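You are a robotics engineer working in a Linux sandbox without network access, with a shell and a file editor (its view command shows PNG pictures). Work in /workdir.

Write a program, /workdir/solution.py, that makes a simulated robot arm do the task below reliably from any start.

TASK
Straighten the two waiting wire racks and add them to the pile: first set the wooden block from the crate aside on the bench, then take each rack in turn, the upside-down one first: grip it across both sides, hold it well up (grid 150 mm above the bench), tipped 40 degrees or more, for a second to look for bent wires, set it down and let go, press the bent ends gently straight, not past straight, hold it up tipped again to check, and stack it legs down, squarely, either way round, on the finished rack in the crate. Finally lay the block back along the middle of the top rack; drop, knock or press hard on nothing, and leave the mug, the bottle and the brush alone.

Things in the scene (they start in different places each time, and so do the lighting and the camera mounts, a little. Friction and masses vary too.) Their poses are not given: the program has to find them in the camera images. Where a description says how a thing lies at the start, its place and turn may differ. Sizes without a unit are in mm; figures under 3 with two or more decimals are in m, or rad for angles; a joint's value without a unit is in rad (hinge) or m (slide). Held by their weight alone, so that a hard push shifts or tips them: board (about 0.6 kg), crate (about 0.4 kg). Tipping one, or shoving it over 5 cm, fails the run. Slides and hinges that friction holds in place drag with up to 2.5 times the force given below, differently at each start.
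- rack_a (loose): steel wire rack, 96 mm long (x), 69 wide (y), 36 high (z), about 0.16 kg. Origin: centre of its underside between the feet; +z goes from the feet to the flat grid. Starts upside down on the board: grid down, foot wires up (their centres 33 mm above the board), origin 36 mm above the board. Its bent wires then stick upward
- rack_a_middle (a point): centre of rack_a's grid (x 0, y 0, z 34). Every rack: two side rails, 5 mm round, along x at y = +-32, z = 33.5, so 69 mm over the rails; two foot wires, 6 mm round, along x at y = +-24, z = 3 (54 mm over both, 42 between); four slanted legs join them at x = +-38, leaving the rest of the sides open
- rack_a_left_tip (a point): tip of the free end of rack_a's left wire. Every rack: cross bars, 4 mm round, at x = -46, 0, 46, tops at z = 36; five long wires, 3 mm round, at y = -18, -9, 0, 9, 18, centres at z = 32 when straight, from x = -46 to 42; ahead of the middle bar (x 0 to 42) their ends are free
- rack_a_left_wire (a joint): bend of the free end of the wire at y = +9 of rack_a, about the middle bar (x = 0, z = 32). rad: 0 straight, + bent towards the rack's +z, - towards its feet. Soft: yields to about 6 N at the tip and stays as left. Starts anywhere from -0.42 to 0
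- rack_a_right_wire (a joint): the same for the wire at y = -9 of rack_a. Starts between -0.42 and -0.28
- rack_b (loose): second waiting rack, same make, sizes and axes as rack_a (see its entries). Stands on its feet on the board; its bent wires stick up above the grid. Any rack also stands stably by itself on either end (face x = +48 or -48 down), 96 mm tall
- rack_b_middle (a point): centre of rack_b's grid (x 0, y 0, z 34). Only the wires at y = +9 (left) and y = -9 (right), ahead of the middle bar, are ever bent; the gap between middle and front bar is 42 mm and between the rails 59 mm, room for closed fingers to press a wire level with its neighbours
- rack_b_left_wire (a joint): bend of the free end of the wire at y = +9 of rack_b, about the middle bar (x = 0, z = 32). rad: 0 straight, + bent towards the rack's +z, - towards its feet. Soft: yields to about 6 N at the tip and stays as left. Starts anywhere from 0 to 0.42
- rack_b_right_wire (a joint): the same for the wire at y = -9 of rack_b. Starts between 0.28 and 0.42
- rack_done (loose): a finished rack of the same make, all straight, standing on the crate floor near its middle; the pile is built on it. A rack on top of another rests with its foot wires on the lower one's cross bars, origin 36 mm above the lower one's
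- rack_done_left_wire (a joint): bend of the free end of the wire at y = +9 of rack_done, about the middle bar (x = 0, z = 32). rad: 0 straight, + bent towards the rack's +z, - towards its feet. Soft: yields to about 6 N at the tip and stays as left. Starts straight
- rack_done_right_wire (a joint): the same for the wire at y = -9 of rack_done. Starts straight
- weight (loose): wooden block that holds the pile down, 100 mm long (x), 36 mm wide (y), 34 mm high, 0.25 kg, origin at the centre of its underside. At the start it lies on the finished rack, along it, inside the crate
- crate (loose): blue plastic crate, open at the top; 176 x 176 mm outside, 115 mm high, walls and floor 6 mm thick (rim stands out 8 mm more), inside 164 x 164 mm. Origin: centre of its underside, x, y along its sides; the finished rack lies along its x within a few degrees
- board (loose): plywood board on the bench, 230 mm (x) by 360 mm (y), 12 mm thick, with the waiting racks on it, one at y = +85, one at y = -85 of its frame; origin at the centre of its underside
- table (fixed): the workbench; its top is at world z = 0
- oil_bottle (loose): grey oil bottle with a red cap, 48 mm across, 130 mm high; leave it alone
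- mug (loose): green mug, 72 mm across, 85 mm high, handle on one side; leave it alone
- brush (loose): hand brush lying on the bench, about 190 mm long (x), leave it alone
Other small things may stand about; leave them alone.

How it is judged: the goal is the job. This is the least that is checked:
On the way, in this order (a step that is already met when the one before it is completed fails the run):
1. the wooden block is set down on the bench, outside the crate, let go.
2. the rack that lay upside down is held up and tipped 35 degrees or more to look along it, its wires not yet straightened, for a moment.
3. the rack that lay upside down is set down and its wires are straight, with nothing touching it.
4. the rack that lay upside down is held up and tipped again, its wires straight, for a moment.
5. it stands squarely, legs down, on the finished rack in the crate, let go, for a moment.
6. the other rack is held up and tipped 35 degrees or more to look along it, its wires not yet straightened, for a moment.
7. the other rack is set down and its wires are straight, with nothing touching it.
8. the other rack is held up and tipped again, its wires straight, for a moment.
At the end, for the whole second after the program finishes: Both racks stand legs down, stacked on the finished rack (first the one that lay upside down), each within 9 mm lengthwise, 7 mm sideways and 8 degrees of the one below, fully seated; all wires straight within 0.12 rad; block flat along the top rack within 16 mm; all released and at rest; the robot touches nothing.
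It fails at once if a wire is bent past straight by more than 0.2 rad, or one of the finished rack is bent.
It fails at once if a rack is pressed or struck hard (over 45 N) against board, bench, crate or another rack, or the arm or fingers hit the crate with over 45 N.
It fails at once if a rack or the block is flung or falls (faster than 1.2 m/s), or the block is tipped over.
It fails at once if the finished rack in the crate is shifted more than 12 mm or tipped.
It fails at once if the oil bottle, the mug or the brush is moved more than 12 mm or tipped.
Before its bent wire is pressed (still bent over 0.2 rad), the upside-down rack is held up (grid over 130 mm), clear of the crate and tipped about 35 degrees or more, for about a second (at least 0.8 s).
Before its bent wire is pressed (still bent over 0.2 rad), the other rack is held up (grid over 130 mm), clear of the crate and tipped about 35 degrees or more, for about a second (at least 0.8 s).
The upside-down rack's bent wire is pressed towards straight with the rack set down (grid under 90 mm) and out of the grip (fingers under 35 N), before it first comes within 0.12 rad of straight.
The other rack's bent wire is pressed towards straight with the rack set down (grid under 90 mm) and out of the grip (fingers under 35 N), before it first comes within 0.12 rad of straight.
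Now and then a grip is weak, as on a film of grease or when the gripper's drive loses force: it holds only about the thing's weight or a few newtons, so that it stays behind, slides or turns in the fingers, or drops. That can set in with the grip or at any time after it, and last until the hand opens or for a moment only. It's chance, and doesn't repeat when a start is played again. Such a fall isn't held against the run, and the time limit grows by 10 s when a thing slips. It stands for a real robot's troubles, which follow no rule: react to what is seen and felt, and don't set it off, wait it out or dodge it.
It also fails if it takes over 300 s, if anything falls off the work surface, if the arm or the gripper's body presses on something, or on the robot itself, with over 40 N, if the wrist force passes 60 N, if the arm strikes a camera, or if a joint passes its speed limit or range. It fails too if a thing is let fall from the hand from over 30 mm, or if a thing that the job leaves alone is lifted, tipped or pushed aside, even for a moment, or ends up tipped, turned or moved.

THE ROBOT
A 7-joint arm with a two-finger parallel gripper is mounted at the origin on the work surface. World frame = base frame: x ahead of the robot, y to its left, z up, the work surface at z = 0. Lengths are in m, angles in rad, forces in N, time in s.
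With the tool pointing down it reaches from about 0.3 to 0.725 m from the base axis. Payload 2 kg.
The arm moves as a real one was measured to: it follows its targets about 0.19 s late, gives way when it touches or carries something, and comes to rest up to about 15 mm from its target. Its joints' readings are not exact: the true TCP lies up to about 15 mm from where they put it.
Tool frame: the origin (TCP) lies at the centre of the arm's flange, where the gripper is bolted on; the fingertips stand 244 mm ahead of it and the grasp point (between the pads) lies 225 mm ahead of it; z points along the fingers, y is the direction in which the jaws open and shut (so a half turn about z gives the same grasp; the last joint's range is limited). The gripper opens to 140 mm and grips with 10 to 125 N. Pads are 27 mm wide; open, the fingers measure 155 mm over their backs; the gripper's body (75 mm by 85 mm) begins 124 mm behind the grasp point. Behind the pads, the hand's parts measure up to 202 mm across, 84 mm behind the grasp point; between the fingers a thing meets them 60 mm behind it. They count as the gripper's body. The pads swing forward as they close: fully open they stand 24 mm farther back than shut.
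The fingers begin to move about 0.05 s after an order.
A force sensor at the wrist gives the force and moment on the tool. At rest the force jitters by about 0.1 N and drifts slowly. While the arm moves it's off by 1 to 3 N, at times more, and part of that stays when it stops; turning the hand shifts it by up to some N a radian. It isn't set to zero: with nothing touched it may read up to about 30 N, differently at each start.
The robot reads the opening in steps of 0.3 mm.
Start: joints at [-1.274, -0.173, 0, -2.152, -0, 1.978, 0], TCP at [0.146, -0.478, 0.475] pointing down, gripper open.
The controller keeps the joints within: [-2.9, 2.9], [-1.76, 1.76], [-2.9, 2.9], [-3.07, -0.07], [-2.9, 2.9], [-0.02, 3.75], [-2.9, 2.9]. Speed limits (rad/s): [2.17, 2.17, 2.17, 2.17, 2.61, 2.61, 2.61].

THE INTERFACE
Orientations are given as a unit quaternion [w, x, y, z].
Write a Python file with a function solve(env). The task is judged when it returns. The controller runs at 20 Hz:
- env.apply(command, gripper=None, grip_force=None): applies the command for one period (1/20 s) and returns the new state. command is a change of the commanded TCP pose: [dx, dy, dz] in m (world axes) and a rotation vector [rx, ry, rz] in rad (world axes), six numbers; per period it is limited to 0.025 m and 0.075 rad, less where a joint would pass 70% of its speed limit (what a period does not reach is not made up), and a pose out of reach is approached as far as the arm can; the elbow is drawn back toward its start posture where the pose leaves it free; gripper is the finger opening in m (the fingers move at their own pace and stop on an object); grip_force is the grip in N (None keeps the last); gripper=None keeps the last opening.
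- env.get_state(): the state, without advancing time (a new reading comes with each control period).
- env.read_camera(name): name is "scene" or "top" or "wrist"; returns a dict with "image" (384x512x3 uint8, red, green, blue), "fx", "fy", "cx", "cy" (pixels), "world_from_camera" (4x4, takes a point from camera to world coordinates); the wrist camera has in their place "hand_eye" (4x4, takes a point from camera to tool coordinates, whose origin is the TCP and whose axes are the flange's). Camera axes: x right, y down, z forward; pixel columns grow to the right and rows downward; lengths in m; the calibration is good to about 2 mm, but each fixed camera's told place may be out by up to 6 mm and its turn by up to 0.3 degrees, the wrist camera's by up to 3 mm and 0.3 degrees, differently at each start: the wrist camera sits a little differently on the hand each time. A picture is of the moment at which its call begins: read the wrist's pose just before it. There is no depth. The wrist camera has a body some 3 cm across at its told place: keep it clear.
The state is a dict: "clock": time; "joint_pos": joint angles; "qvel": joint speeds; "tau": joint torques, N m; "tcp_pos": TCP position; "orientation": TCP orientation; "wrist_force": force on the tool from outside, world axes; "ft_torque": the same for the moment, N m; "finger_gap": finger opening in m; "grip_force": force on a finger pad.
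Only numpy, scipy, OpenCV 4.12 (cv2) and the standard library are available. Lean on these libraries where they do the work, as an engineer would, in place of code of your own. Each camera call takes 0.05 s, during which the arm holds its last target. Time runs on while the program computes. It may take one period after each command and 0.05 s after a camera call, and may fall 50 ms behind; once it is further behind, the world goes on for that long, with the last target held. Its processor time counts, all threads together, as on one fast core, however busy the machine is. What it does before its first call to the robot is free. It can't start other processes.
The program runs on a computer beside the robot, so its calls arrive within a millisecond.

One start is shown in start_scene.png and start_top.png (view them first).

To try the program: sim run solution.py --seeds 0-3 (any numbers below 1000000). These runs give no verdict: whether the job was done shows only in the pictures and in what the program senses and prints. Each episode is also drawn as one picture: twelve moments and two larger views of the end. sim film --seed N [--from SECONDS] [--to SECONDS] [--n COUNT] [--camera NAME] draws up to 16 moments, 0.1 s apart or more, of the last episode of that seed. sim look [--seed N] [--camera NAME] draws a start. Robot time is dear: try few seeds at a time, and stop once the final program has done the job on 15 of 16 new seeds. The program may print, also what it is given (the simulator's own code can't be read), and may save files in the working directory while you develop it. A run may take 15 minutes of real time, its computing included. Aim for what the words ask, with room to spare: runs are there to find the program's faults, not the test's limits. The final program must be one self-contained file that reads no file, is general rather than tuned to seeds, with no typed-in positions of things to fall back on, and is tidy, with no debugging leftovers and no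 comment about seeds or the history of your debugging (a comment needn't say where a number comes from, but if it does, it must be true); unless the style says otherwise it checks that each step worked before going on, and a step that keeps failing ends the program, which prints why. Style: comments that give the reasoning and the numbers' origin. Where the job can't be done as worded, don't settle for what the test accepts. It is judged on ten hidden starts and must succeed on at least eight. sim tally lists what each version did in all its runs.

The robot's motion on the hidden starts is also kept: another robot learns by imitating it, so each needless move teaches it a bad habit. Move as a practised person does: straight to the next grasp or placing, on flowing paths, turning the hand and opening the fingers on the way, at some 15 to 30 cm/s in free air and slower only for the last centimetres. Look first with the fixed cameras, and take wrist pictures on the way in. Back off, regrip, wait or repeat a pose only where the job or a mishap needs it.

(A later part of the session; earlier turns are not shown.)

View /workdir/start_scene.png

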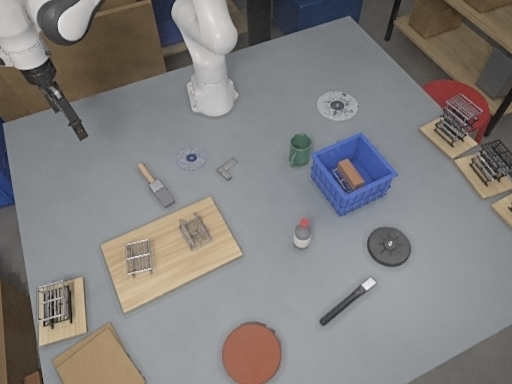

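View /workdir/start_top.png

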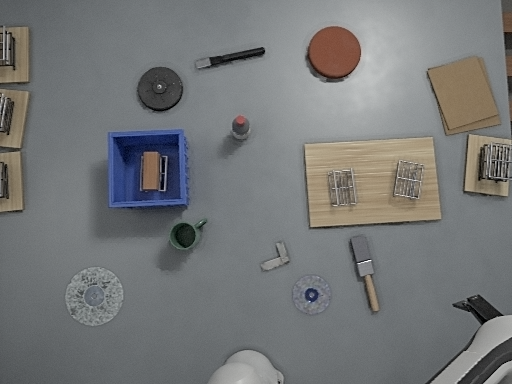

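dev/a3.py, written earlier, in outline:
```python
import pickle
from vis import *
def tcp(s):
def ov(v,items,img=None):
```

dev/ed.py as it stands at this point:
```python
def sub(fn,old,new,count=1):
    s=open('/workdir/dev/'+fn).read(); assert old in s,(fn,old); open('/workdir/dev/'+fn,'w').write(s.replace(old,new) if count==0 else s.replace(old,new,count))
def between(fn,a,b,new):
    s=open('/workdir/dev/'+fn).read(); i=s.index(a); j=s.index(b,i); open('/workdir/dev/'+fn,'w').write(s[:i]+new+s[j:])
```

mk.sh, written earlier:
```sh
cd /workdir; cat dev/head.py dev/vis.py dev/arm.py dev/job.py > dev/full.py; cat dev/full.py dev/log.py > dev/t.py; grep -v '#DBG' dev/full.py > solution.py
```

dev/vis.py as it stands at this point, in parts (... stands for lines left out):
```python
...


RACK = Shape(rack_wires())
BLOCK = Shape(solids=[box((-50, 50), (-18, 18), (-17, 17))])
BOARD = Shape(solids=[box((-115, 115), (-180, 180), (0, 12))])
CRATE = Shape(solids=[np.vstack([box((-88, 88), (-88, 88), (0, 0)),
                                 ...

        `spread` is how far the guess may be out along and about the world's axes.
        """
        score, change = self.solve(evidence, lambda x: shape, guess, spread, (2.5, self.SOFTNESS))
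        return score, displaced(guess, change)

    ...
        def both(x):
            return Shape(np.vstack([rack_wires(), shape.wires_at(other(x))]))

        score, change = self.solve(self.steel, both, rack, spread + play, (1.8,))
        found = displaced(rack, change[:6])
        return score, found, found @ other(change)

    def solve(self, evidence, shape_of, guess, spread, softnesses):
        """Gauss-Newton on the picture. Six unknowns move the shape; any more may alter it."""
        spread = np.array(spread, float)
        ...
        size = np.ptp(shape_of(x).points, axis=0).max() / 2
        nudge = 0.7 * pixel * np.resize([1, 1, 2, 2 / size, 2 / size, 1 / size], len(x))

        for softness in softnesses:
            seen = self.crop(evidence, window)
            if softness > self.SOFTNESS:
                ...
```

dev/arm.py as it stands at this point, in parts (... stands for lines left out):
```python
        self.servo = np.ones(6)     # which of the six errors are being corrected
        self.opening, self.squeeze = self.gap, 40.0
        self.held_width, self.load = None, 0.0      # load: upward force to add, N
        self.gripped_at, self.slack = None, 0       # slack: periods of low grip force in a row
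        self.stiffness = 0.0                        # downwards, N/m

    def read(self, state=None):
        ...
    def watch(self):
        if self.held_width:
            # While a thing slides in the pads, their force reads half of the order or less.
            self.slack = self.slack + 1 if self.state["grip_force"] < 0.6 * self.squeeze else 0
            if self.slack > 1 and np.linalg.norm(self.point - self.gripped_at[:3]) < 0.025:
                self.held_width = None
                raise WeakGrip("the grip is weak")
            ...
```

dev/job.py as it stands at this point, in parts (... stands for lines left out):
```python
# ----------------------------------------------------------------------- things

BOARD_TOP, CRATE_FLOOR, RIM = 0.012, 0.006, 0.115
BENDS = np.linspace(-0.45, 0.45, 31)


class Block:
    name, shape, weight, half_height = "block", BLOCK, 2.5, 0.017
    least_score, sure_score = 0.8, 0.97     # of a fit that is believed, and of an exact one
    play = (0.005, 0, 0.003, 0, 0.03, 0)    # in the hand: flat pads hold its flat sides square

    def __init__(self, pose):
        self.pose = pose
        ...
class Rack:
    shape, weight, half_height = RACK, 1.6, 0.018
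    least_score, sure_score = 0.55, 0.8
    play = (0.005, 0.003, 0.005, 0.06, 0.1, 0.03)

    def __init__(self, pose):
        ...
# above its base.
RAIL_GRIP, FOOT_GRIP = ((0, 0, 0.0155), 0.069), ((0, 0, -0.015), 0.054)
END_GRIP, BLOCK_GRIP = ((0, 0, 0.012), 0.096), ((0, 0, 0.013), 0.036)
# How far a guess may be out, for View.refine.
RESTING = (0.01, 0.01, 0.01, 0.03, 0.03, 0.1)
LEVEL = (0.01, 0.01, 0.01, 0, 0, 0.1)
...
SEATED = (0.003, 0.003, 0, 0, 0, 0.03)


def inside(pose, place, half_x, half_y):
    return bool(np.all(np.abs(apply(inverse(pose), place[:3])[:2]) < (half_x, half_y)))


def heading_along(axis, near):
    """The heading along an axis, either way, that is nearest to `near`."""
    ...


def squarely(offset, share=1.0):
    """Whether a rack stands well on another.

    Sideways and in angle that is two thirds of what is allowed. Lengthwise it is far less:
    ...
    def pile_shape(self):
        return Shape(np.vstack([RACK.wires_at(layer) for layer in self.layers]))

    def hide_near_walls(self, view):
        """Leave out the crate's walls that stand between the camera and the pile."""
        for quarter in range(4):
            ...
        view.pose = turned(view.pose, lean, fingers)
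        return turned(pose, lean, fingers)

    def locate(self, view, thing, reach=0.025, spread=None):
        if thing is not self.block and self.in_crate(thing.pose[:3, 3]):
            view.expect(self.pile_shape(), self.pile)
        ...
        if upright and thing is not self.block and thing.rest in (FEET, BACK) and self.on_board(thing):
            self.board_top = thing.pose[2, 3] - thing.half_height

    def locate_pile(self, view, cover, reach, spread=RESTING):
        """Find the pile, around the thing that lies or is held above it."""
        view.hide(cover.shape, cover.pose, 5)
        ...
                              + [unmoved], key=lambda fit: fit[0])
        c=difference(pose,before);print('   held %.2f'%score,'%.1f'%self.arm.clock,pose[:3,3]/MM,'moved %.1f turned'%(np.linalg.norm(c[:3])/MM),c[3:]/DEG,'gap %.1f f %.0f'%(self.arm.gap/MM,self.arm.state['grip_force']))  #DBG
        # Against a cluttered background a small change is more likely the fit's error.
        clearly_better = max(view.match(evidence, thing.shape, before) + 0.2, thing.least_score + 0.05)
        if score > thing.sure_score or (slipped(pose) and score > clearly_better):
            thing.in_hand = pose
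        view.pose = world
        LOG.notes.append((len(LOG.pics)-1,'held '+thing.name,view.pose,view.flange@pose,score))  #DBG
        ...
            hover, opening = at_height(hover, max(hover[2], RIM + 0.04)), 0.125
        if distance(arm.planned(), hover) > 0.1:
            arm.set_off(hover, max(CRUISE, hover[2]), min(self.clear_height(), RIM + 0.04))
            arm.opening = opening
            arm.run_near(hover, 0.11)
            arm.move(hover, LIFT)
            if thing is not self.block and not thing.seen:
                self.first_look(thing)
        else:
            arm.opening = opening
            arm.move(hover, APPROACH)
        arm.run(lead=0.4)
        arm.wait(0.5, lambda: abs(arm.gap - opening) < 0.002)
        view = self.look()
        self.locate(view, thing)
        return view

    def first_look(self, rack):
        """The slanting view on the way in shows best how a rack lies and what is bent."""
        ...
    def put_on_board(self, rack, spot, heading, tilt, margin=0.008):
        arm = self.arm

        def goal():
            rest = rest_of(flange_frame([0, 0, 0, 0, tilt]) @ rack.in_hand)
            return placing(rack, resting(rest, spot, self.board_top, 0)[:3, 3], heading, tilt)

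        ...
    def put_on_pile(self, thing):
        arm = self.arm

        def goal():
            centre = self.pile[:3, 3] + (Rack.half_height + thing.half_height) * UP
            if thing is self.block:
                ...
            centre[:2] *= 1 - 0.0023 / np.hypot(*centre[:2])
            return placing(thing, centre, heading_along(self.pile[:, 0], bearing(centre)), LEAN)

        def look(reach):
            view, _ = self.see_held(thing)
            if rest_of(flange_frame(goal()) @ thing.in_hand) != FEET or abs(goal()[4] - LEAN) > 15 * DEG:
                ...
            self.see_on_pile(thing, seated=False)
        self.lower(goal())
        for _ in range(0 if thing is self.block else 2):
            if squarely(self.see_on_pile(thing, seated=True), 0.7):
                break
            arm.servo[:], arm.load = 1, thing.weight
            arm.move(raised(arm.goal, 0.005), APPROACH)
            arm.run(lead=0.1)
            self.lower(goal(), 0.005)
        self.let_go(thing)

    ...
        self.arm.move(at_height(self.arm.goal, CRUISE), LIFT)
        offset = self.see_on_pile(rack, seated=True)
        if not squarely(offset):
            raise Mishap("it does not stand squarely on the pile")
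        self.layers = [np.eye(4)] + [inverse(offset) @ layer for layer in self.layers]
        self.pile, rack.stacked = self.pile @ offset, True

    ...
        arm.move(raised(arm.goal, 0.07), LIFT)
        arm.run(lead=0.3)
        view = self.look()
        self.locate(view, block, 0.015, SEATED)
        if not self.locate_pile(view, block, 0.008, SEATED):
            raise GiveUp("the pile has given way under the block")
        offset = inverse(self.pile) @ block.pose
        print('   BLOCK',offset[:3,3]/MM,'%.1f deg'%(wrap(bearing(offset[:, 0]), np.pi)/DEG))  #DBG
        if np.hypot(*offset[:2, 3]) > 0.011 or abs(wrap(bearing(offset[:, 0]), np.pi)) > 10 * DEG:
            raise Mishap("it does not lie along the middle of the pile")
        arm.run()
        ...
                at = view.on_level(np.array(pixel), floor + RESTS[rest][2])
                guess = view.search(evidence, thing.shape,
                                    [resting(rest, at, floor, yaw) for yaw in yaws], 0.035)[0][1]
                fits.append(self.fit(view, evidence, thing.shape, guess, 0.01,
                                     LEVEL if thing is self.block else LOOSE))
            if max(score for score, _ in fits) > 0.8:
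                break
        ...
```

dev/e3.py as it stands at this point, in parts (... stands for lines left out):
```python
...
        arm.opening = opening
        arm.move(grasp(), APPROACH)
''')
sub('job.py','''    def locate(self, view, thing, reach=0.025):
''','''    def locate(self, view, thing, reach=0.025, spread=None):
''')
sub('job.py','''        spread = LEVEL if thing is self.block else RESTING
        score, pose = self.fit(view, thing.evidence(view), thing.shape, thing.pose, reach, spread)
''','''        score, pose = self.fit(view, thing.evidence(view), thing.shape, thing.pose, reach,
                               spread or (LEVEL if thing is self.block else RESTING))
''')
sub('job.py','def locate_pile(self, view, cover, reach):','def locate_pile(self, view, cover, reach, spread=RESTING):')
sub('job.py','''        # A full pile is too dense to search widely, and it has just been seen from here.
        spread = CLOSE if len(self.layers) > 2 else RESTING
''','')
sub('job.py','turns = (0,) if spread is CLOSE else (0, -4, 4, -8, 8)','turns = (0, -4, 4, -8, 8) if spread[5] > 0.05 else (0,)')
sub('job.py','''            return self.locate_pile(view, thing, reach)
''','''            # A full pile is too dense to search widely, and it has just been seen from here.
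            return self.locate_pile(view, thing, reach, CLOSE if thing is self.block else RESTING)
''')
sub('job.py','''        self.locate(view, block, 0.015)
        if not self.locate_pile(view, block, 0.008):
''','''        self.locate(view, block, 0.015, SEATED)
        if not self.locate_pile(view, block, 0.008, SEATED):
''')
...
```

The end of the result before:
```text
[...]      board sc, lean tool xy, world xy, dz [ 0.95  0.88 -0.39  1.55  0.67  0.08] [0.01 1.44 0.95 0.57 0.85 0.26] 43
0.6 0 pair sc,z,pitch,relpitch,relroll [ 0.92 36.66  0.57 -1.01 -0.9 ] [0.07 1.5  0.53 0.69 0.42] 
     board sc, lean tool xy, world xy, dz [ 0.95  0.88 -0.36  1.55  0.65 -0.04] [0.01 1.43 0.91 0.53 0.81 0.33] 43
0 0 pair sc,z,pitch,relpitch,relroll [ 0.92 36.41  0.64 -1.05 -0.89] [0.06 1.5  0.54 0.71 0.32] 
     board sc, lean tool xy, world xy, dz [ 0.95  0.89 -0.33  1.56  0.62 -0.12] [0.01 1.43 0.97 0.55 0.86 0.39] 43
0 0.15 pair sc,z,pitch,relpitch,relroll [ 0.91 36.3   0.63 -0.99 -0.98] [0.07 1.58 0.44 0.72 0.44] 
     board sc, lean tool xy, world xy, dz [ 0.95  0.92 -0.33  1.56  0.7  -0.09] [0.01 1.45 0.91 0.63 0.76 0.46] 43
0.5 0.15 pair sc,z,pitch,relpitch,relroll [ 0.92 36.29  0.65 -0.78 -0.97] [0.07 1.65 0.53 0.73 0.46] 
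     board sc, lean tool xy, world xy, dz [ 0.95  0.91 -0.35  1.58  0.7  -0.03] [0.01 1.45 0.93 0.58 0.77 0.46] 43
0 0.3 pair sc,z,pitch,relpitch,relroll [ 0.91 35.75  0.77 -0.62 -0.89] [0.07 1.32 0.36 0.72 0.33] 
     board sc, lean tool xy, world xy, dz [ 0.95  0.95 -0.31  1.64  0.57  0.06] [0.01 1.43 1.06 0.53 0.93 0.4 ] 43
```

```bash
cd /workdir && cat > dev/b5.py <<'E'
import sys,pickle
from a3 import ov,tcp
from full import *
def mk(P,i,cam,pile,nl):
    n,s,r=P[i]; v=View(r,cam,flange=tcp(s)); v.hide(hand_shape(s['finger_gap']),v.flange)
    crate=pile.copy(); crate[2,3]-=0.024+0.036*(nl-1)
    for q in range(4):
        side=crate@frame(yaw=q*np.pi/2)
        if apply(inverse(side),v.pose[:3,3])[0]>0.08: v.hide(WALL,side,15)
    return v
R={}
for tag in 's3d s4a s5a s6a s7a'.split():
    S,P,N=pickle.load(open('data/run_%s.pkl'%tag,'rb'))
    lay=[np.eye(4)]
    for k,(i,name,cam,pile,score) in enumerate(N):
        s=P[i][1]
        if name.startswith('held') and score>0.8: inh=inverse(tcp(s))@pile
        if name=='fit': prev=turned(pile,levelling(pile),apply(tcp(s),GRASP*UP))
        if name!='pair': continue
        nl=1 if pile[2,3]<0.045 else 2
        if nl==1: sh=RACK
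        v=mk(P,i,cam,pile,nl); held=s['finger_gap']<0.07
        if held and N[k-1][1]=='fit':
            E={}; rack=v.flange@inh; fing=apply(v.flange,GRASP*UP)
            E['none']=(inh,prev)
            for nm,sp,play,lev in (('free+lev',CLOSE,CLOSE,1),('free',CLOSE,CLOSE,0),('notilt',CLOSE,(.003,.003,.003,0,0,.03),0),('notilt2',(.003,.003,.003,0,0,.03),(.003,.003,.003,0,0,.03),0),('zfix',CLOSE,SEATED,0),('zfix2',SEATED,SEATED,0)):
                sc,a,b=v.refine_pair(rack,sp,sh,prev,play)
                E[nm]=(inverse(v.flange)@a,turned(b,levelling(b),fing) if lev else b)
        elif held: contact=v.flange; lastp=pile; hv=v
        else:
            a=contact@inh; b=pile.copy()
            def seated(v,a,b):
              for _ in range(2):
                b=turned(b,levelling(b)); b=turned(b,levelling(a).inv(),a[:3,3]); b[:3,3]+=b[:3,2]*((inverse(b)@a)[2,3]-.036)
                sc,a,b=v.refine_pair(a,CLOSE,sh,b,SEATED)
              return a,b
            def outw(a,b):
                u=b[:2,0]*np.sign(b[0,0]); d=(a-b)[:3,3]; return np.array([d[:2]@u,d[:2]@[-u[1],u[0]],d[2]-.036])/MM
            ha,hb=seated(hv,a,b); a,b=seated(v,a,b); o=inverse(b)@a; truth=o[:3,3]/MM*np.sign(b[0,0]); truth[2]=0
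            oh=(inverse(hb)@ha)[:3,3]/MM*np.sign(b[0,0]); oh[2]=0
            R.setdefault(('heldseat',nl),[]).append(oh-truth)
            for nm,(ih,p) in E.items(): R.setdefault((nm,nl),[]).append(outw(contact@ih,p)-truth)
            if nl==1: sh=Shape(np.vstack([RACK.wires_at(np.eye(4)),RACK.wires_at(inverse(o))]))
for k in sorted(R): r=np.array(R[k]); print(k,'mean',r.mean(0),'sd',r.std(0),r[:,0])
E
python3 dev/b5.py
```

```text
('free', 1) mean [-1.36  0.7   0.76] sd [3.4  0.73 1.32] [-0.79  2.78  1.92 -0.72 -7.23 -5.39 -0.07]
('free', 2) mean [-1.47  0.3   1.72] sd [1.16 0.5  1.39] [-2.74 -1.42  0.21 -0.66 -2.74]
('free+lev', 1) mean [0.09 0.15 0.84] sd [4.04 1.04 1.34] [ 0.86  6.08  2.99  0.22 -7.18 -3.72  1.41]
('free+lev', 2) mean [-0.82  0.07  1.71] sd [1.16 1.06 1.41] [-1.64  0.13 -0.82  0.72 -2.5 ]
('heldseat', 1) mean [ 1.43 -0.27  0.  ] sd [0.94 0.66 0.  ] [0.45 2.01 1.49 1.68 0.03 3.11 1.23]
('heldseat', 2) mean [ 0.14 -0.23  0.  ] sd [0.26 0.07 0.  ] [ 0.17  0.48 -0.03 -0.25  0.34]
('none', 1) mean [-1.63  1.55  2.65] sd [3.69 2.1  1.55] [-2.56  3.96  3.52 -3.81 -6.68 -4.13 -1.69]
('none', 2) mean [-1.52  1.42  1.7 ] sd [1.68 0.44 0.84] [-3.28 -2.78  1.54 -1.35 -1.73]
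('notilt', 1) mean [-1.19  0.71  0.68] sd [3.45 0.67 1.52] [-0.69  2.82  2.29 -0.89 -7.05 -5.38  0.54]
('notilt', 2) mean [-1.49  0.26  1.64] sd [1.1  0.49 1.47] [-2.96 -1.39 -0.03 -0.59 -2.48]
('notilt2', 1) mean [-1.12  0.62  0.89] sd [3.34 0.7  1.75] [-0.82  2.72  2.24 -1.13 -7.33 -4.26  0.73]
('notilt2', 2) mean [-1.57  0.24  1.63] sd [1.14 0.47 1.44] [-3.17 -1.88 -0.08 -0.48 -2.26]
('zfix', 1) mean [-2.33  0.87  2.65] sd [4.35 0.79 1.58] [ -1.56   2.87   1.75  -1.   -10.42  -6.75  -1.2 ]
('zfix', 2) mean [-1.49  0.26  1.68] sd [0.73 0.52 0.84] [-2.06 -1.6  -0.73 -0.59 -2.46]
('zfix2', 1) mean [-2.18  0.77  2.65] sd [4.56 0.84 1.57] [ -1.52   3.53   2.    -0.91 -10.9   -6.23  -1.19]
('zfix2', 2) mean [-1.59  0.23  1.69] sd [0.77 0.46 0.84] [-2.36 -1.47 -0.82 -0.71 -2.6 ]
```

```bash
cd /workdir && cat > dev/b6.py <<'E'
import sys,pickle
from a3 import ov,tcp
from full import *
out=[]
for tag in 's3d s4a s5a s6a s7a'.split():
    S,P,N=pickle.load(open('data/run_%s.pkl'%tag,'rb'))
    row=[]
    for k,(i,name,cam,pile,score) in enumerate(N):
        n,s,r=P[i]
        if name=='fit' and N[k-1][1].startswith('held standing') and pile[1,3]>0.2:
            v=View(r,cam,flange=tcp(s)); v.hide(hand_shape(s['finger_gap']),v.flange); v.hide(RACK,N[k-1][3],5)
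            a=pile; b=a@frame((0,0,-.036))
            crate=turned(b,levelling(b)); crate[2,3]-=.024
            for q in range(4):
                side=crate@frame(yaw=q*np.pi/2)
                if apply(inverse(side),v.pose[:3,3])[0]>0.08: v.hide(WALL,side,15)
            for _ in range(3): sc,a,b=v.refine_pair(a,CLOSE,RACK,b,SEATED)
            print(tag,'%.1f'%s['clock'],'%.2f'%sc,(inverse(b)@a)[:3,3]/MM*np.sign(b[0,0]))
        if name=='pair' and pile[2,3]<0.045 and tag in ('s4a','s6a'):
            v=View(r,cam); im=ov(v,[(RACK,pile)])[150:560,280:600].copy(); cv2.putText(im,'%s %.1f'%(tag,s['clock']),(5,20),0,.7,(0,255,255),2); out.append(im)
while len(out)%5: out.append(out[0]*0)
cv2.imwrite('z.png',cv2.resize(np.vstack([np.hstack(out[i:i+5]) for i in range(0,len(out),5)]),None,fx=1.25,fy=1.25))
E
python3 dev/b6.py
```

View /workdir/z.png

```text
s3d 75.5 0.91 [ -1.67  -0.67 -36.06]
s3d 76.1 0.94 [ -1.6   -1.14 -36.03]
s4a 92.1 0.97 [ -2.88  -1.12 -36.04]
s4a 92.6 0.92 [ -2.23  -0.27 -36.03]
s5a 70.5 0.96 [ -2.38  -1.37 -36.06]
s5a 71.0 0.90 [ -2.63  -1.15 -36.12]
s6a 87.8 0.98 [ -3.7    0.49 -36.08]
s6a 88.4 0.98 [ -3.43   1.51 -36.06]
s7a 74.7 0.97 [ -1.34  -0.78 -36.03]
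s7a 75.2 0.95 [ -1.15  -0.24 -36.03]
```

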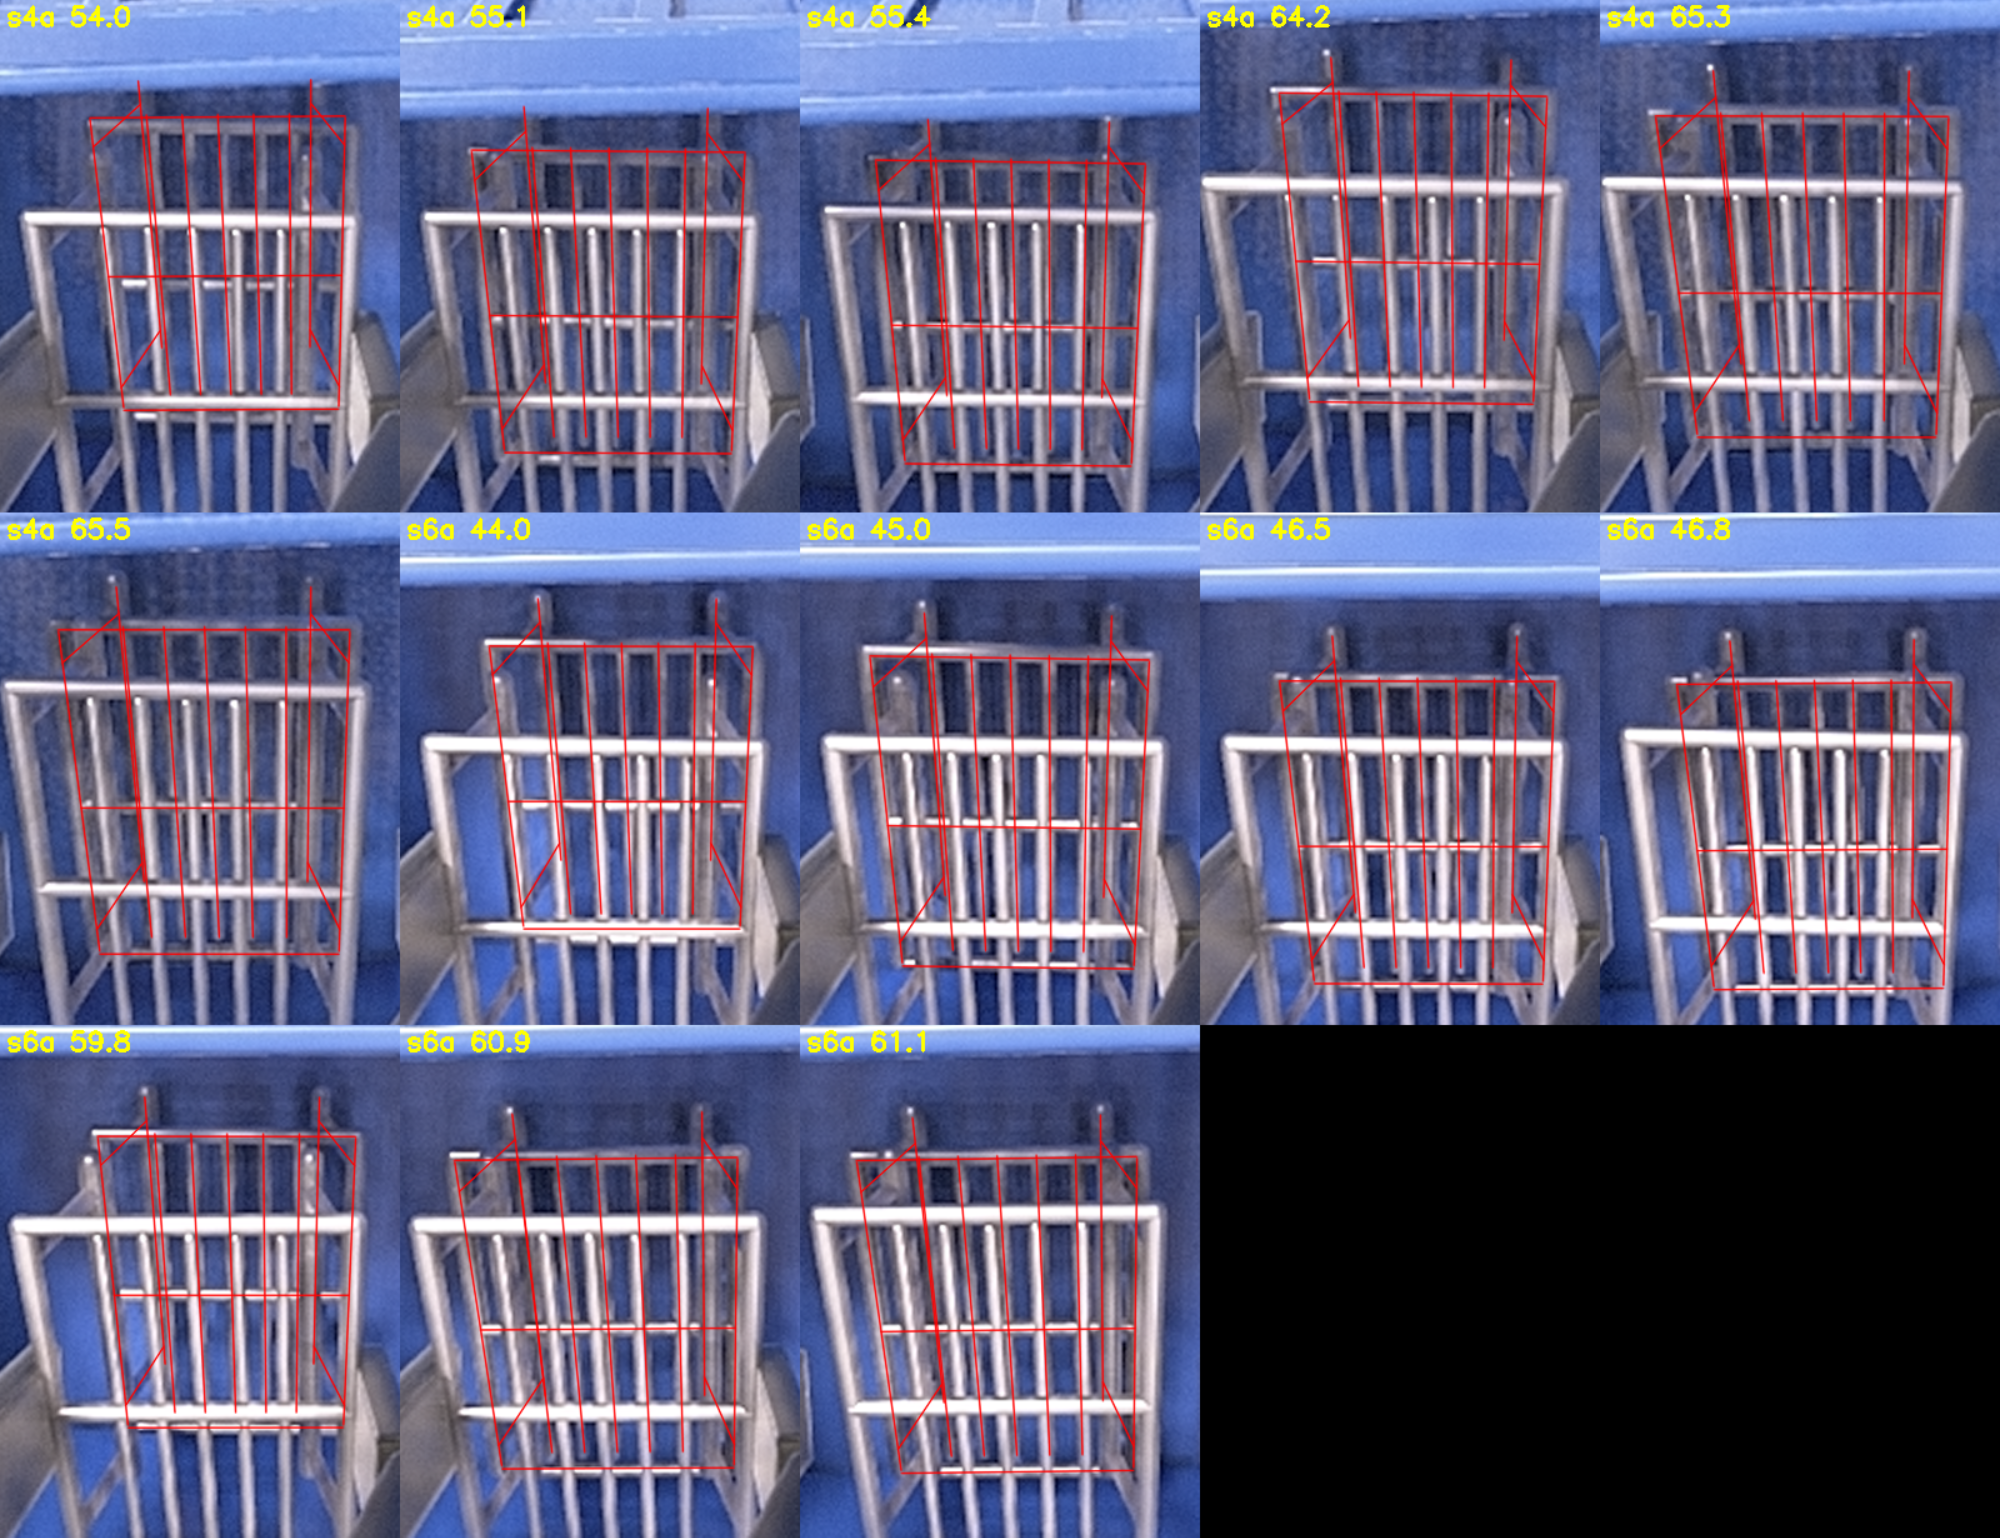

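```bash
cd /workdir && cat > dev/e4.py <<'E'
from ed import *
sub('vis.py','''BLOCK = Shape(solids=[box((-50, 50), (-18, 18), (-17, 17))])''','''# The block's rounded edges make its outline about 1 mm smaller than it is.
BLOCK = Shape(solids=[box((-49.5, 49.5), (-17.5, 17.5), (-16.5, 16.5))])''')
sub('vis.py','self.solve(evidence, lambda x: shape, guess, spread, (2.5, self.SOFTNESS))','self.solve(evidence, lambda x: shape, guess, spread)')
sub('vis.py','rack, spread + play, (1.8,))','rack, spread + play)')
sub('vis.py','def solve(self, evidence, shape_of, guess, spread, softnesses):','def solve(self, evidence, shape_of, guess, spread):')
sub('vis.py','for softness in softnesses:','for softness in (2.5, self.SOFTNESS):')
sub('arm.py','''        self.gripped_at, self.slack = None, 0       # slack: periods of low grip force in a row
''','''        self.gripped_at, self.slack = None, 0       # slack: periods of low grip force in this grip
''')
sub('arm.py','''            self.slack = self.slack + 1 if self.state["grip_force"] < 0.6 * self.squeeze else 0
''','''            self.slack += self.state["grip_force"] < 0.6 * self.squeeze
''')
between('job.py','    def locate(self','    def locate_pile','''    def locate(self, view, thing, reach=0.025):
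        piled = thing is not self.block and self.in_crate(thing.pose[:3, 3])
        if piled:
            self.hide_near_walls(view)
            view.expect(self.pile_shape(), self.pile)
        score, pose = self.fit(view, thing.evidence(view), thing.shape, thing.pose, reach, thing.spread)
        if piled:
            view.expect()
            score, pose, _ = view.refine_pair(pose, CLOSE, self.pile_shape(), self.pile, CLOSE)
        print(thing.name,'%.2f %.1f'%(score,self.arm.clock),(pose[:3,3]-thing.pose[:3,3])/MM,pose[:3,3]/MM)  #DBG
        # Grey wires show poorly against the grey bench; a poor match will do where it is expected.
        expected = np.linalg.norm(pose[:3, 3] - thing.pose[:3, 3]) < 0.004
        if score < thing.least_score - 0.2 * expected:
            raise Mishap("it is not where it should be")
        thing.pose = self.level(view, pose)
        upright = view.flange[2, 2] < -0.98
        if upright and thing is not self.block and thing.rest in (FEET, BACK) and self.on_board(thing):
            self.board_top = thing.pose[2, 3] - thing.half_height

''')
# spreads move above the things
s=open('job.py').read()
i=s.index('# How far a guess may be out'); j=s.index('\n\ndef inside')
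s=s[:i]+s[j:]
s=s.replace('''BENDS = np.linspace(-0.45, 0.45, 31)
''','''BENDS = np.linspace(-0.45, 0.45, 31)
# How far a guess may be out, along and about the world's axes, for View.refine.
LOOSE = (0.01, 0.01, 0.02, 0.15, 0.15, 0.15)
RESTING = (0.01, 0.01, 0.01, 0.03, 0.03, 0.1)
LEVEL = (0.01, 0.01, 0, 0, 0, 0.1)
CLOSE = (0.003, 0.003, 0.003, 0.02, 0.02, 0.02)
SEATED = (0.003, 0.003, 0, 0, 0, 0.03)
''').replace('\n\n\n\ndef inside','\n\n\ndef inside')
open('job.py','w').write(s)
sub('job.py','''    play = (0.005, 0, 0.003''','''    spread = LEVEL                          # its outline tells its distance too poorly
    play = (0.005, 0, 0.003''')
sub('job.py','''    play = (0.005, 0.003, 0.005''','''    spread = RESTING
    play = (0.005, 0.003, 0.005''')
sub('job.py','self.locate(view, block, 0.015, SEATED)','self.locate(view, block, 0.015)')
sub('job.py','''        arm.opening = opening
        arm.move(grasp(), APPROACH)
        if thing is self.block:
            if not thing.parked and self.in_crate(arm.goal):
                self.locate_pile(view, thing, 0.02)
        elif not thing.checked and thing.rest in (FEET, BACK):
''','''        arm.opening = opening
        if thing is self.block and not thing.parked and self.in_crate(arm.goal):
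            # The rack under the block gives its height.
            (pixel,), _ = view.project(thing.pose[None, :3, 3])
            if self.locate_pile(view, thing, 0.02):
                thing.pose[:3, 3] = view.on_level(pixel, self.pile[2, 3] + ON_PILE[Block])
        arm.move(grasp(), APPROACH)
        if thing is not self.block and not thing.checked and thing.rest in (FEET, BACK):
''')
sub('job.py','self.pile[2, 3] + ON_PILE[Block])','self.top_of_pile(thing)[2])')
sub('job.py','''    def hide_near_walls''','''    def top_of_pile(self, thing):
        """Where the centre of a thing is when it lies on the pile."""
        return self.pile[:3, 3] + (Rack.half_height + thing.half_height) * UP

    def hide_near_walls''')
between('job.py','''        def goal():
            centre = self.pile[:3, 3] +''','        def look(reach)','''        def goal(give=0.0023):
            centre = self.top_of_pile(thing)
            if thing is self.block:
                # A rack is best supported on the side to which it is shifted lengthwise.
                upper, lower = -np.diff([layer[0, 3] for layer in self.layers])
                centre += (upper + lower / 2) * self.pile[:3, 0]
            # Measured: as it takes the touch, the arm gives 2.3 mm away from its base.
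            centre[:2] *= 1 - give / np.hypot(*centre[:2])
            return placing(thing, centre, heading_along(self.pile[:, 0], bearing(centre)), LEAN)

''')
sub('job.py','self.lower(goal(), 0.005)','self.lower(goal(give=0), 0.005)')
between('job.py','    """Whether a rack stands well','class Job','''    """Whether a rack stands well on another: within this share of two thirds of what is allowed.

    From 4 mm lengthwise its feet miss an end bar, so that the block must favour the other end.
    """
    errors = np.abs([*offset[:2, 3], wrap(bearing(offset[:, 0]), np.pi)])
    return bool(np.all(errors < share * 2 / 3 * np.array([0.009, 0.007, 8 * DEG])))


''')
sub('job.py','seated=True), 0.7):','seated=True), 0.75):')
sub('job.py','''            raise Mishap("it does not stand squarely on the pile")
''','''            return self.note(rack, "it does not stand squarely on the pile")
''')
sub('job.py','> 0.011 or abs(wrap','> 0.013 or abs(wrap')
sub('job.py','''        clearly_better = max(view.match(evidence, thing.shape, before) + 0.2, thing.least_score + 0.05)
''','''        clearly_better = max(view.match(evidence, thing.shape, before) + 0.2,
                             thing.least_score + (0 if self.arm.slack else 0.15))
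''')
sub('job.py','''                fits.append(self.fit(view, evidence, thing.shape, guess, 0.01,
                                     LEVEL if thing is self.block else LOOSE))''','''                fits.append(self.fit(view, evidence, thing.shape, guess, 0.01,
                                     LEVEL if thing is self.block else LOOSE))''')
E
cd dev && python3 e4.py && cd .. && sh dev/mk.sh && sim run dev/t.py --seeds 8-10 > r2.txt; grep -v -e "grasp err" -e "glance" r2.txt | grep -v "held 0\.[89].*moved [0-3]\."| cut -c1-150
```

```text
seed 8: ran (78.95 s)
  peaks (forces smoothed over 0.04 s; joint_speed as a share of its limit): {'wrist_N': 24.22, 'joint_speed': 0.56}
  printed:
    tag 293
    survey [0.5286 0.3052] [array([ 0.5143, -0.2107]), array([ 0.4941, -0.3771])] [array([ 0.6639, -0.0131,  0.125 ])] [0.5196 0.0208 0.    ] [-1.024 
       fit 0.99 lean 0.0 block 0.99 4.0 [10.5202 -1.9931  0.    ] [541.7587 303.3089  59.    ]
       fit 0.91 lean 1.4 pile 4.0 [13.8759 -1.2116  0.7619] [545.1145 304.0904  24.7619] 5.7
       held 0.99 8.2 [ -2.8054   0.     235.2208] moved 4.2 turned [-0.      5.3134 -0.    ] gap 34.4 f 40
       touch 1 5.9 [-2.4179 -0.0248] 9.3
       fit 0.97 lean 0.4 upside-down rack 0.97 11.6 [-0.5258 -2.2143 -0.8632] [ 519.6119 -218.7369   30.4525]
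       hold: tip 50 grid z 198
       touch 1 4.2 [-1.9433  1.1702] 19.2
       fit 0.96 lean 1.9 upside-down rack 0.96 19.6 [-0.6381 -0.037  -2.0837] [ 519.7329 -224.2315   32.4473]
       wires 0 [0.12 0.45] [ 1.1433  2.3984  0.4373 -4.1184]
       press: stop -0.9 gave 14.6 limit 23.2 force 23.2 lat [1.4113 1.4205] 22.8
       fit 0.95 lean 2.0 upside-down rack 0.95 23.4 [ 0.2551 -0.8676 -0.729 ] [ 519.6691 -224.7483   31.7618]
       press: stop 0.3 gave 5.8 limit 21.2 force 22.0 lat [-0.1525  0.8858] 26.2
       fit 0.97 lean 0.9 upside-down rack 0.97 28.1 [-5.1479 -1.0834 -4.258 ] [ 514.1811 -225.901    27.1187]
       hold: tip 52 grid z 186
       wires 0 [-0. -0.] [0. 0. 0. 0.]
       touch 1 2.9 [-0.2027  1.082 ] 34.9
       fit 0.74 lean 0.9 upside-down rack 0.74 37.0 [-12.2862  -1.1929  -8.6579] [ 507.2328 -227.1441   55.6991]
       held 0.79 41.5 [  0.3157   0.3349 243.5293] moved 4.0 turned [-0.096   1.6611  0.0271] gap 66.4 f 43
       fit 0.96 lean 1.7 pile 41.5 [3.736  2.2492 2.207 ] [545.3765 304.4168  25.8271] 6.1
       fit 0.95 lean 2.1 pile 42.2 [ 3.4629  2.1718 -1.5889] [543.4631 308.135   24.5363] 6.3
       PAIR 0.94 seated 0 held 1 [-5.7955 -2.6424 54.6088] -0.5 deg pile moved [2.7599 1.6834 0.2779] 42.9
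       touch 1 4.1 [-2.9251 -1.4397] 43.8
       PAIR 0.89 seated 1 held 1 [ 3.1884  0.1101 35.9796] -0.3 deg pile moved [-0.8054  0.2117  3.4765] 44.0
       PAIR 0.90 seated 1 held 0 [ 2.08   0.188 36.   ] -0.7 deg pile moved [1.8784 0.4426 0.3767] 44.3
       fit 0.95 lean 0.4 standing rack 0.95 48.0 [ 0.9247 -2.3178  3.3236] [ 494.8946 -386.7035   32.548 ]
       held 0.77 51.4 [  1.4658   0.7809 241.6906] moved 1.8 turned [-1.2054  1.6398  0.1741] gap 66.4 f 42
       held 0.77 52.1 [  1.4694   0.6922 241.5295] moved 1.7 turned [-0.7245  1.4292  0.0985] gap 66.4 f 42
       hold: tip 50 grid z 215
       touch 1 2.6 [-0.607   0.4163] 54.7
       fit 0.95 lean 1.0 standing rack 0.95 55.0 [ 0.7713  0.1243 -1.8714] [ 474.6118 -364.9603   33.3297]
       wires 0 [0.   0.39] [ 0.      5.9991  0.     -4.2986]
       press: stop -1.6 gave 15.9 limit 22.4 force 22.5 lat [-2.3088 -2.7547] 58.4
       fit 0.98 lean 0.8 standing rack 0.98 59.9 [-1.812  -2.2715 -1.321 ] [ 472.6371 -366.9853   31.99  ]
       hold: tip 51 grid z 215
       wires 0 [0. 0.] [0. 0. 0. 0.]
       held 0.78 66.7 [ -6.0387   0.2251 241.0819] moved 1.0 turned [-0.3278  0.0662 -0.055 ] gap 66.4 f 41
       fit 0.96 lean 1.0 pile 66.8 [ 6.6537 -2.5842  0.9185] [545.6724 306.4702  64.766 ] -174.4
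       held 0.71 67.2 [ -6.3909   0.3344 239.7607] moved 0.4 turned [-0.3837  0.0539 -0.1198] gap 66.4 f 41
       fit 0.96 lean 1.4 pile 67.3 [ 1.7011  1.404  -1.4762] [544.7727 308.3795  63.2732] -174.3
       PAIR 0.92 seated 0 held 1 [ 2.7559  1.0568 55.0562] -0.4 deg pile moved [0.552  0.4728 0.7417] 68.1
       touch 1 0.9 [-2.117  -1.2063] 69.0
       PAIR 0.92 seated 1 held 1 [ 0.5926  2.4345 35.9674] 0.2 deg pile moved [0.7157 1.5706 0.9055] 69.3
       PAIR 0.92 seated 1 held 0 [ 0.9091  2.3176 36.    ] 0.2 deg pile moved [ 0.5152 -1.3516 -0.3522] 69.7
       fit 0.99 lean 0.0 block 0.99 71.7 [-0.5553  3.358   0.    ] [521.4947  24.168   22.8959]
       fit 0.92 lean 0.9 pile 74.8 [ 2.5356 -1.1632  1.8905] [543.5863 307.9575 102.3765] 6.3
       fit 0.90 lean 1.2 pile 75.0 [-0.5554 -1.2218 -0.182 ] [543.0956 308.0695 103.3881] 6.1
       touch 1 -3.9 [-2.3417 -1.0292] 76.5
       fit 0.99 lean 0.0 block 0.99 77.4 [ 1.8751 -1.3864  0.    ] [544.712  308.1431 135.0539]
       fit 0.91 lean 0.0 pile 77.5 [ 0.9855 -2.1686  0.    ] [543.2477 307.4253 103.9265] 6.2
       BLOCK [ 1.5337  0.5541 31.1273] -0.3 deg
    Done.
seed 9: ran (83.6 s)
  peaks (forces smoothed over 0.04 s; joint_speed as a share of its limit): {'wrist_N': 24.08, 'joint_speed': 0.55}
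  printed:
    tag 7268
    survey [0.5949 0.2943] [array([ 0.495 , -0.1757]), array([ 0.5048, -0.3474])] [array([ 0.8067, -0.1867,  0.125 ]), array([ 0.7904, -0.2144,  0.125
       fit 0.99 lean 0.0 block 0.99 4.0 [ 3.3879 -7.4803  0.    ] [595.5814 289.4366  59.    ]
       fit 0.48 lean 2.7 pile 4.1 [-19.6127 -10.828   13.112 ] [572.5809 286.0888  37.112 ] 7.9
       held 0.99 8.0 [ -2.6446   0.     235.2636] moved 4.0 turned [-0.      1.1305 -0.    ] gap 34.4 f 40
       touch 1 1.7 [-2.3096 -1.7395] 9.2
       fit 0.94 lean 2.8 upside-down rack 0.94 12.3 [ 0.7887 -4.1673  1.1159] [ 494.7643 -188.6159   27.9793]
       held 0.66 17.2 [ -6.6841   0.6185 239.2475] moved 6.6 turned [-1.6731  5.2068 -0.4649] gap 51.8 f 40
       held 0.65 17.9 [ -6.6569   0.6757 239.8766] moved 6.6 turned [-1.6584  5.536  -0.534 ] gap 51.8 f 40
       hold: tip 50 grid z 195
       held 0.97 19.3 [ -5.2722   0.3639 234.2532] moved 7.7 turned [-1.5807  0.0041 -0.3376] gap 51.8 f 40
       touch 1 6.8 [-1.6714  0.1179] 20.3
       fit 0.95 lean 1.9 upside-down rack 0.95 20.6 [-0.8792 -0.2977 -2.4406] [ 525.2372 -192.7187   31.8195]
       wires 0 [-0.    0.45] [ 0.      1.8205  0.0954 -2.1621]
       press: stop -0.3 gave 16.5 limit 21.8 force 22.7 lat [1.2778 2.4773] 23.9
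       fit 0.95 lean 1.6 upside-down rack 0.95 25.8 [-5.2011 -0.8218 -4.7384] [ 519.6572 -193.5043   27.0599]
       hold: tip 56 grid z 188
       wires 0 [-0. -0.] [0. 0. 0. 0.]
       touch 1 2.2 [-1.1983  1.3225] 32.2
       fit 0.83 lean 1.4 upside-down rack 0.83 34.3 [-12.8894  -3.2462  -6.9621] [ 513.2246 -197.3537   57.1555]
       held 0.75 38.7 [  0.6461   0.2754 242.086 ] moved 2.7 turned [-0.7879  0.7116 -0.0909] gap 66.4 f 43
       fit 0.93 lean 0.7 pile 38.8 [ 8.8238 -5.9866  2.1745] [601.0174 290.9303  26.1745] 6.8
       fit 0.96 lean 0.4 pile 39.5 [-1.7044  3.5715  2.8992] [597.0647 294.2272  28.6548] 6.7
       PAIR 0.95 seated 0 held 1 [ 2.0031 -3.0928 55.8538] -0.5 deg pile moved [-2.5209  1.4087 -0.9145] 40.1
       touch 1 0.7 [-2.9394 -0.8216] 41.1
       PAIR 0.93 seated 1 held 1 [ 0.7963 -0.1409 36.0025] -0.1 deg pile moved [1.1797 0.425  0.373 ] 41.3
       PAIR 0.93 seated 1 held 0 [-0.0146  0.2455 36.    ] -0.3 deg pile moved [0.8905 0.7596 0.2007] 41.6
       fit 0.96 lean 2.3 standing rack 0.96 45.2 [ 2.6191 -3.1464  3.3117] [ 500.619  -361.1196   30.7747]
       hold: tip 51 grid z 220
       touch 1 3.6 [-0.8909  0.4093] 51.7
       fit 0.93 lean 1.5 standing rack 0.93 52.0 [ 0.3221  0.0448 -0.752 ] [ 493.6144 -344.5852   32.8832]
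       wires 0 [0.06 0.36] [ 0.9622  4.6551  0.     -4.2829]
       press: stop -0.9 gave 11.8 limit 16.9 force 17.0 lat [-1.9355 -1.2343] 54.9
       fit 0.97 lean 1.9 standing rack 0.97 55.6 [ 0.4365 -1.1438  0.3222] [ 493.89   -345.4084   33.1842]
       press: stop -1.0 gave 3.8 limit 20.0 force 20.9 lat [ 0.0037 -0.7684] 58.4
       fit 0.96 lean 1.3 standing rack 0.96 59.8 [-1.304  -2.1099 -1.6924] [ 491.9841 -346.442    31.3541]
       hold: tip 51 grid z 216
       wires 0 [0.03 0.  ] [0.1117 0.     0.     0.    ]
       held 0.73 66.5 [ -5.995    0.0853 238.3424] moved 0.3 turned [-0.4696  0.4254 -0.0827] gap 66.7 f 41
       fit 0.95 lean 1.3 pile 66.7 [ 5.3725 -1.7871 -2.7405] [599.7891 292.8448  61.2943] -173.6
       held 0.71 67.1 [ -6.9139  -0.0361 238.221 ] moved 0.8 turned [ 0.0743 -0.8369  0.3554] gap 66.7 f 41
       fit 0.96 lean 1.3 pile 67.2 [0.68   2.9015 3.9022] [597.5998 293.78    63.8429] -173.8
       PAIR 0.95 seated 0 held 1 [ 2.1379  2.5967 56.1683] -0.3 deg pile moved [1.0498 0.7887 0.2301] 67.9
       touch 1 0.7 [-2.7561 -1.2998] 68.9
       PAIR 0.92 seated 1 held 1 [-1.9348  0.1371 35.9908] 0.2 deg pile moved [-0.4138  0.8217  0.5212] 69.2
       PAIR 0.93 seated 1 held 0 [-1.5232  0.201  36.    ] -0.0 deg pile moved [0.4986 0.5104 0.2138] 69.5
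       fit 0.99 lean 0.0 block 0.99 71.2 [-1.979   4.0517  0.    ] [388.2898 271.2233  18.673 ]
       fit 0.12 lean 0.2 pile 74.2 [-27.5582  20.3172  -0.0388] [567.7829 314.7626 100.6655] 6.8
       fit 0.93 lean 1.1 pile 74.4 [-5.27   -0.2953 -8.3866] [590.0712 294.1501  92.3178] 6.2
       touch 1 7.3 [-1.0659 -0.5619] 75.5
       fit 0.96 lean 0.0 block 0.96 76.2 [-0.2816 -0.255   0.    ] [588.9519 294.9212 134.3448]
       fit 0.82 lean 0.0 pile 76.3 [13.7821 -3.1636  0.    ] [602.4626 292.2933  92.0078] 5.4
       BLOCK [-13.2002   3.8989  42.337 ] 0.3 deg
    76.3 s, block: it does not lie along the middle of the pile
       fit 0.99 lean 0.0    fit 0.69 lean 0.0    FOUND 0.99 feet [592.1177 290.9268 128.0078] lean 0.0
       fit 0.97 lean 0.0 block 0.97 78.2 [0.5475 1.3231 0.    ] [592.6652 292.2499 128.0078]
       held 0.98 79.7 [ -6.9342   0.     230.9153] moved 5.3 turned [ 0.      2.1757 -0.    ] gap 34.8 f 40
       fit 0.91 lean 1.3 pile 79.8 [-5.6932  1.9633  8.5385] [596.7694 294.2567 100.5463] 6.9
       touch 1 -3.0 [-2.8954 -1.0961] 81.2
       fit 0.97 lean 0.0 block 0.97 82.0 [ 0.1156 -0.21    0.    ] [598.4409 294.0054 132.4528]
       fit 0.91 lean 0.0 pile 82.2 [ 3.5257 -1.3315 -0.    ] [599.4533 292.5888 100.4836] 6.1
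       BLOCK [-0.8553  1.5167 31.9692] -0.7 deg
    Done.
seed 10: ran (82.0 s)
  peaks (forces smoothed over 0.04 s; joint_speed as a share of its limit): {'wrist_N': 18.84, 'joint_speed': 0.59}
  printed:
    tag 4706
    survey [0.5695 0.2959] [array([ 0.4625, -0.3935]), array([ 0.4557, -0.2232])] [array([ 0.7099, -0.0367,  0.125 ])] [ 0.5199 -0.0104  0.    ] [-2.4
       fit 0.99 lean 0.0 block 0.99 4.0 [11.7183 -7.683   0.    ] [578.5936 285.4595  59.    ]
       fit 0.93 lean 1.5 pile 4.0 [ 11.368  -10.5821   1.0456] [578.2433 282.5603  25.0456] -9.4
       touch 1 3.0 [-1.5072 -0.0031] 9.6
       fit 0.96 lean 2.2 upside-down rack 0.96 12.5 [ 0.7361 -3.4187  1.5438] [ 465.5395 -406.0714   29.6567]
       hold: tip 50 grid z 197
       touch 1 5.0 [-1.6715  0.8361] 20.7
       fit 0.94 lean 0.9 upside-down rack 0.94 21.0 [-0.8617 -0.0493 -2.2981] [ 457.6463 -392.1381   31.8211]
       wires 0 [0.33 0.42] [ 4.4317  1.8692  0.4778 -4.8207]
       press: stop 0.1 gave 16.4 limit 13.0 force 13.0 lat [2.0005 2.0125] 23.7
       fit 0.95 lean 1.4 upside-down rack 0.95 24.4 [ 0.1663  0.2714 -0.9237] [ 457.6743 -391.6861   30.9203]
       press: stop 0.9 gave 12.5 limit 13.8 force 14.0 lat [1.6459 1.3066] 26.6
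       fit 0.97 lean 2.1 upside-down rack 0.97 28.5 [-4.6273  0.7874 -4.2907] [ 452.8289 -390.7449   26.6766]
       hold: tip 52 grid z 185
       wires 0 [-0. -0.] [0. 0. 0. 0.]
       held 0.54 34.0 [  3.9926   6.9731 232.0194] moved 13.5 turned [-0.7423 17.6049  0.1037] gap 51.8 f 41
       touch 1 2.7 [-0.7425  2.1427] 35.5
       fit 0.85 lean 1.4 upside-down rack 0.85 37.6 [-11.0458   2.7478  -6.6343] [ 447.1694 -390.9902   57.103 ]
       fit 0.96 lean 1.9 pile 43.1 [ 3.9105 -0.7705  0.9706] [578.4281 283.8892  25.6437] -9.3
       fit 0.95 lean 0.5 pile 43.9 [ 4.1906  0.3478 -0.7477] [577.1926 287.3127  25.5704] -8.9
       PAIR 0.95 seated 0 held 1 [-0.319  -3.4264 53.7347] -0.5 deg pile moved [-0.903   1.6195  0.4374] 44.5
       touch 1 1.7 [-2.0651 -0.9093] 45.5
       PAIR 0.91 seated 1 held 1 [-1.0855  0.4275 36.0118] -0.0 deg pile moved [ 2.6299 -1.1631  0.8846] 45.6
       PAIR 0.93 seated 1 held 0 [-2.1653  0.5047 36.    ] -0.3 deg pile moved [ 0.6327 -0.2315  0.4858] 45.9
       fit 0.96 lean 2.2 standing rack 0.96 49.0 [ 4.4473 -3.3236  1.5708] [ 460.3269 -233.7836   30.7365]
       hold: tip 51 grid z 218
       touch 1 3.5 [-0.9483  0.6172] 55.5
       fit 0.95 lean 1.8 standing rack 0.95 55.8 [ 0.4644  0.2085 -1.1357] [ 499.501  -258.6676   32.6318]
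       wires 0 [0.21 0.3 ] [ 1.6192  5.9311  0.     -4.2168]
       press: stop -0.9 gave 13.1 limit 17.5 force 17.8 lat [-1.966  -1.9624] 58.8
       fit 0.97 lean 2.3 standing rack 0.97 59.5 [ 0.5675 -1.2718  0.1337] [ 499.8429 -259.5674   32.7534]
       press: stop -0.6 gave 10.0 limit 15.1 force 15.8 lat [-0.6675 -1.3869] 61.9
       fit 0.97 lean 1.9 standing rack 0.97 63.3 [-1.03   -2.7564 -0.8954] [ 498.     -261.127    31.6638]
       hold: tip 51 grid z 216
       wires 0 [0. 0.] [0. 0. 0. 0.]
       fit 0.97 lean 1.7 pile 69.8 [ 4.0819 -4.2576 -0.101 ] [576.4811 285.9464  62.7043] 170.5
       held 0.71 70.2 [ -5.6064   0.6445 241.2902] moved 0.5 turned [-0.299   0.5101 -0.2353] gap 66.0 f 48
       fit 0.95 lean 2.0 pile 70.3 [ 3.9564 -0.5325 -3.3929] [576.8824 288.1139  60.4042] 170.7
       PAIR 0.93 seated 0 held 1 [ 1.2596  1.256  53.5677] 0.1 deg pile moved [ 0.9674 -1.495   2.3311] 71.1
       touch 1 0.8 [-2.3308 -1.0424] 72.1
       PAIR 0.92 seated 1 held 1 [-0.2453 -0.8071 36.0174] 0.3 deg pile moved [ 1.3698 -1.6899 -0.3481] 72.3
       PAIR 0.93 seated 1 held 0 [ 0.2288 -0.9319 36.    ] 0.3 deg pile moved [ 0.7094 -1.259  -0.0378] 72.8
       fit 0.99 lean 0.0 block 0.99 74.8 [0.8234 3.2721 0.    ] [522.2527  -7.1359  19.9872]
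       fit 0.91 lean 1.5 pile 78.1 [ 0.9422 -0.5531  1.1907] [574.2077 290.6848  99.2789] -9.3
       fit 0.92 lean 1.6 pile 78.3 [ 2.661  -0.9107 -0.683 ] [574.7171 290.5141  98.9065] -9.1
       touch 1 0.1 [-2.1243 -1.0358] 79.6
       fit 0.99 lean 0.0 block 0.99 80.4 [ 1.4748 -0.9258  0.    ] [572.9465 291.0065 134.3034]
       fit 0.95 lean 0.0 pile 80.5 [ 3.4051 -1.0447  0.    ] [575.9907 290.6629  99.1915] -9.2
       BLOCK [-3.06   -0.1479 35.1118] -0.0 deg
    Done.
seed 8 drawn, picture: /workdir/pics/film_17_8.png
seed 9 drawn, picture: /workdir/pics/film_17_9.png
seed 10 drawn, picture: /workdir/pics/film_17_10.png
3 run
```

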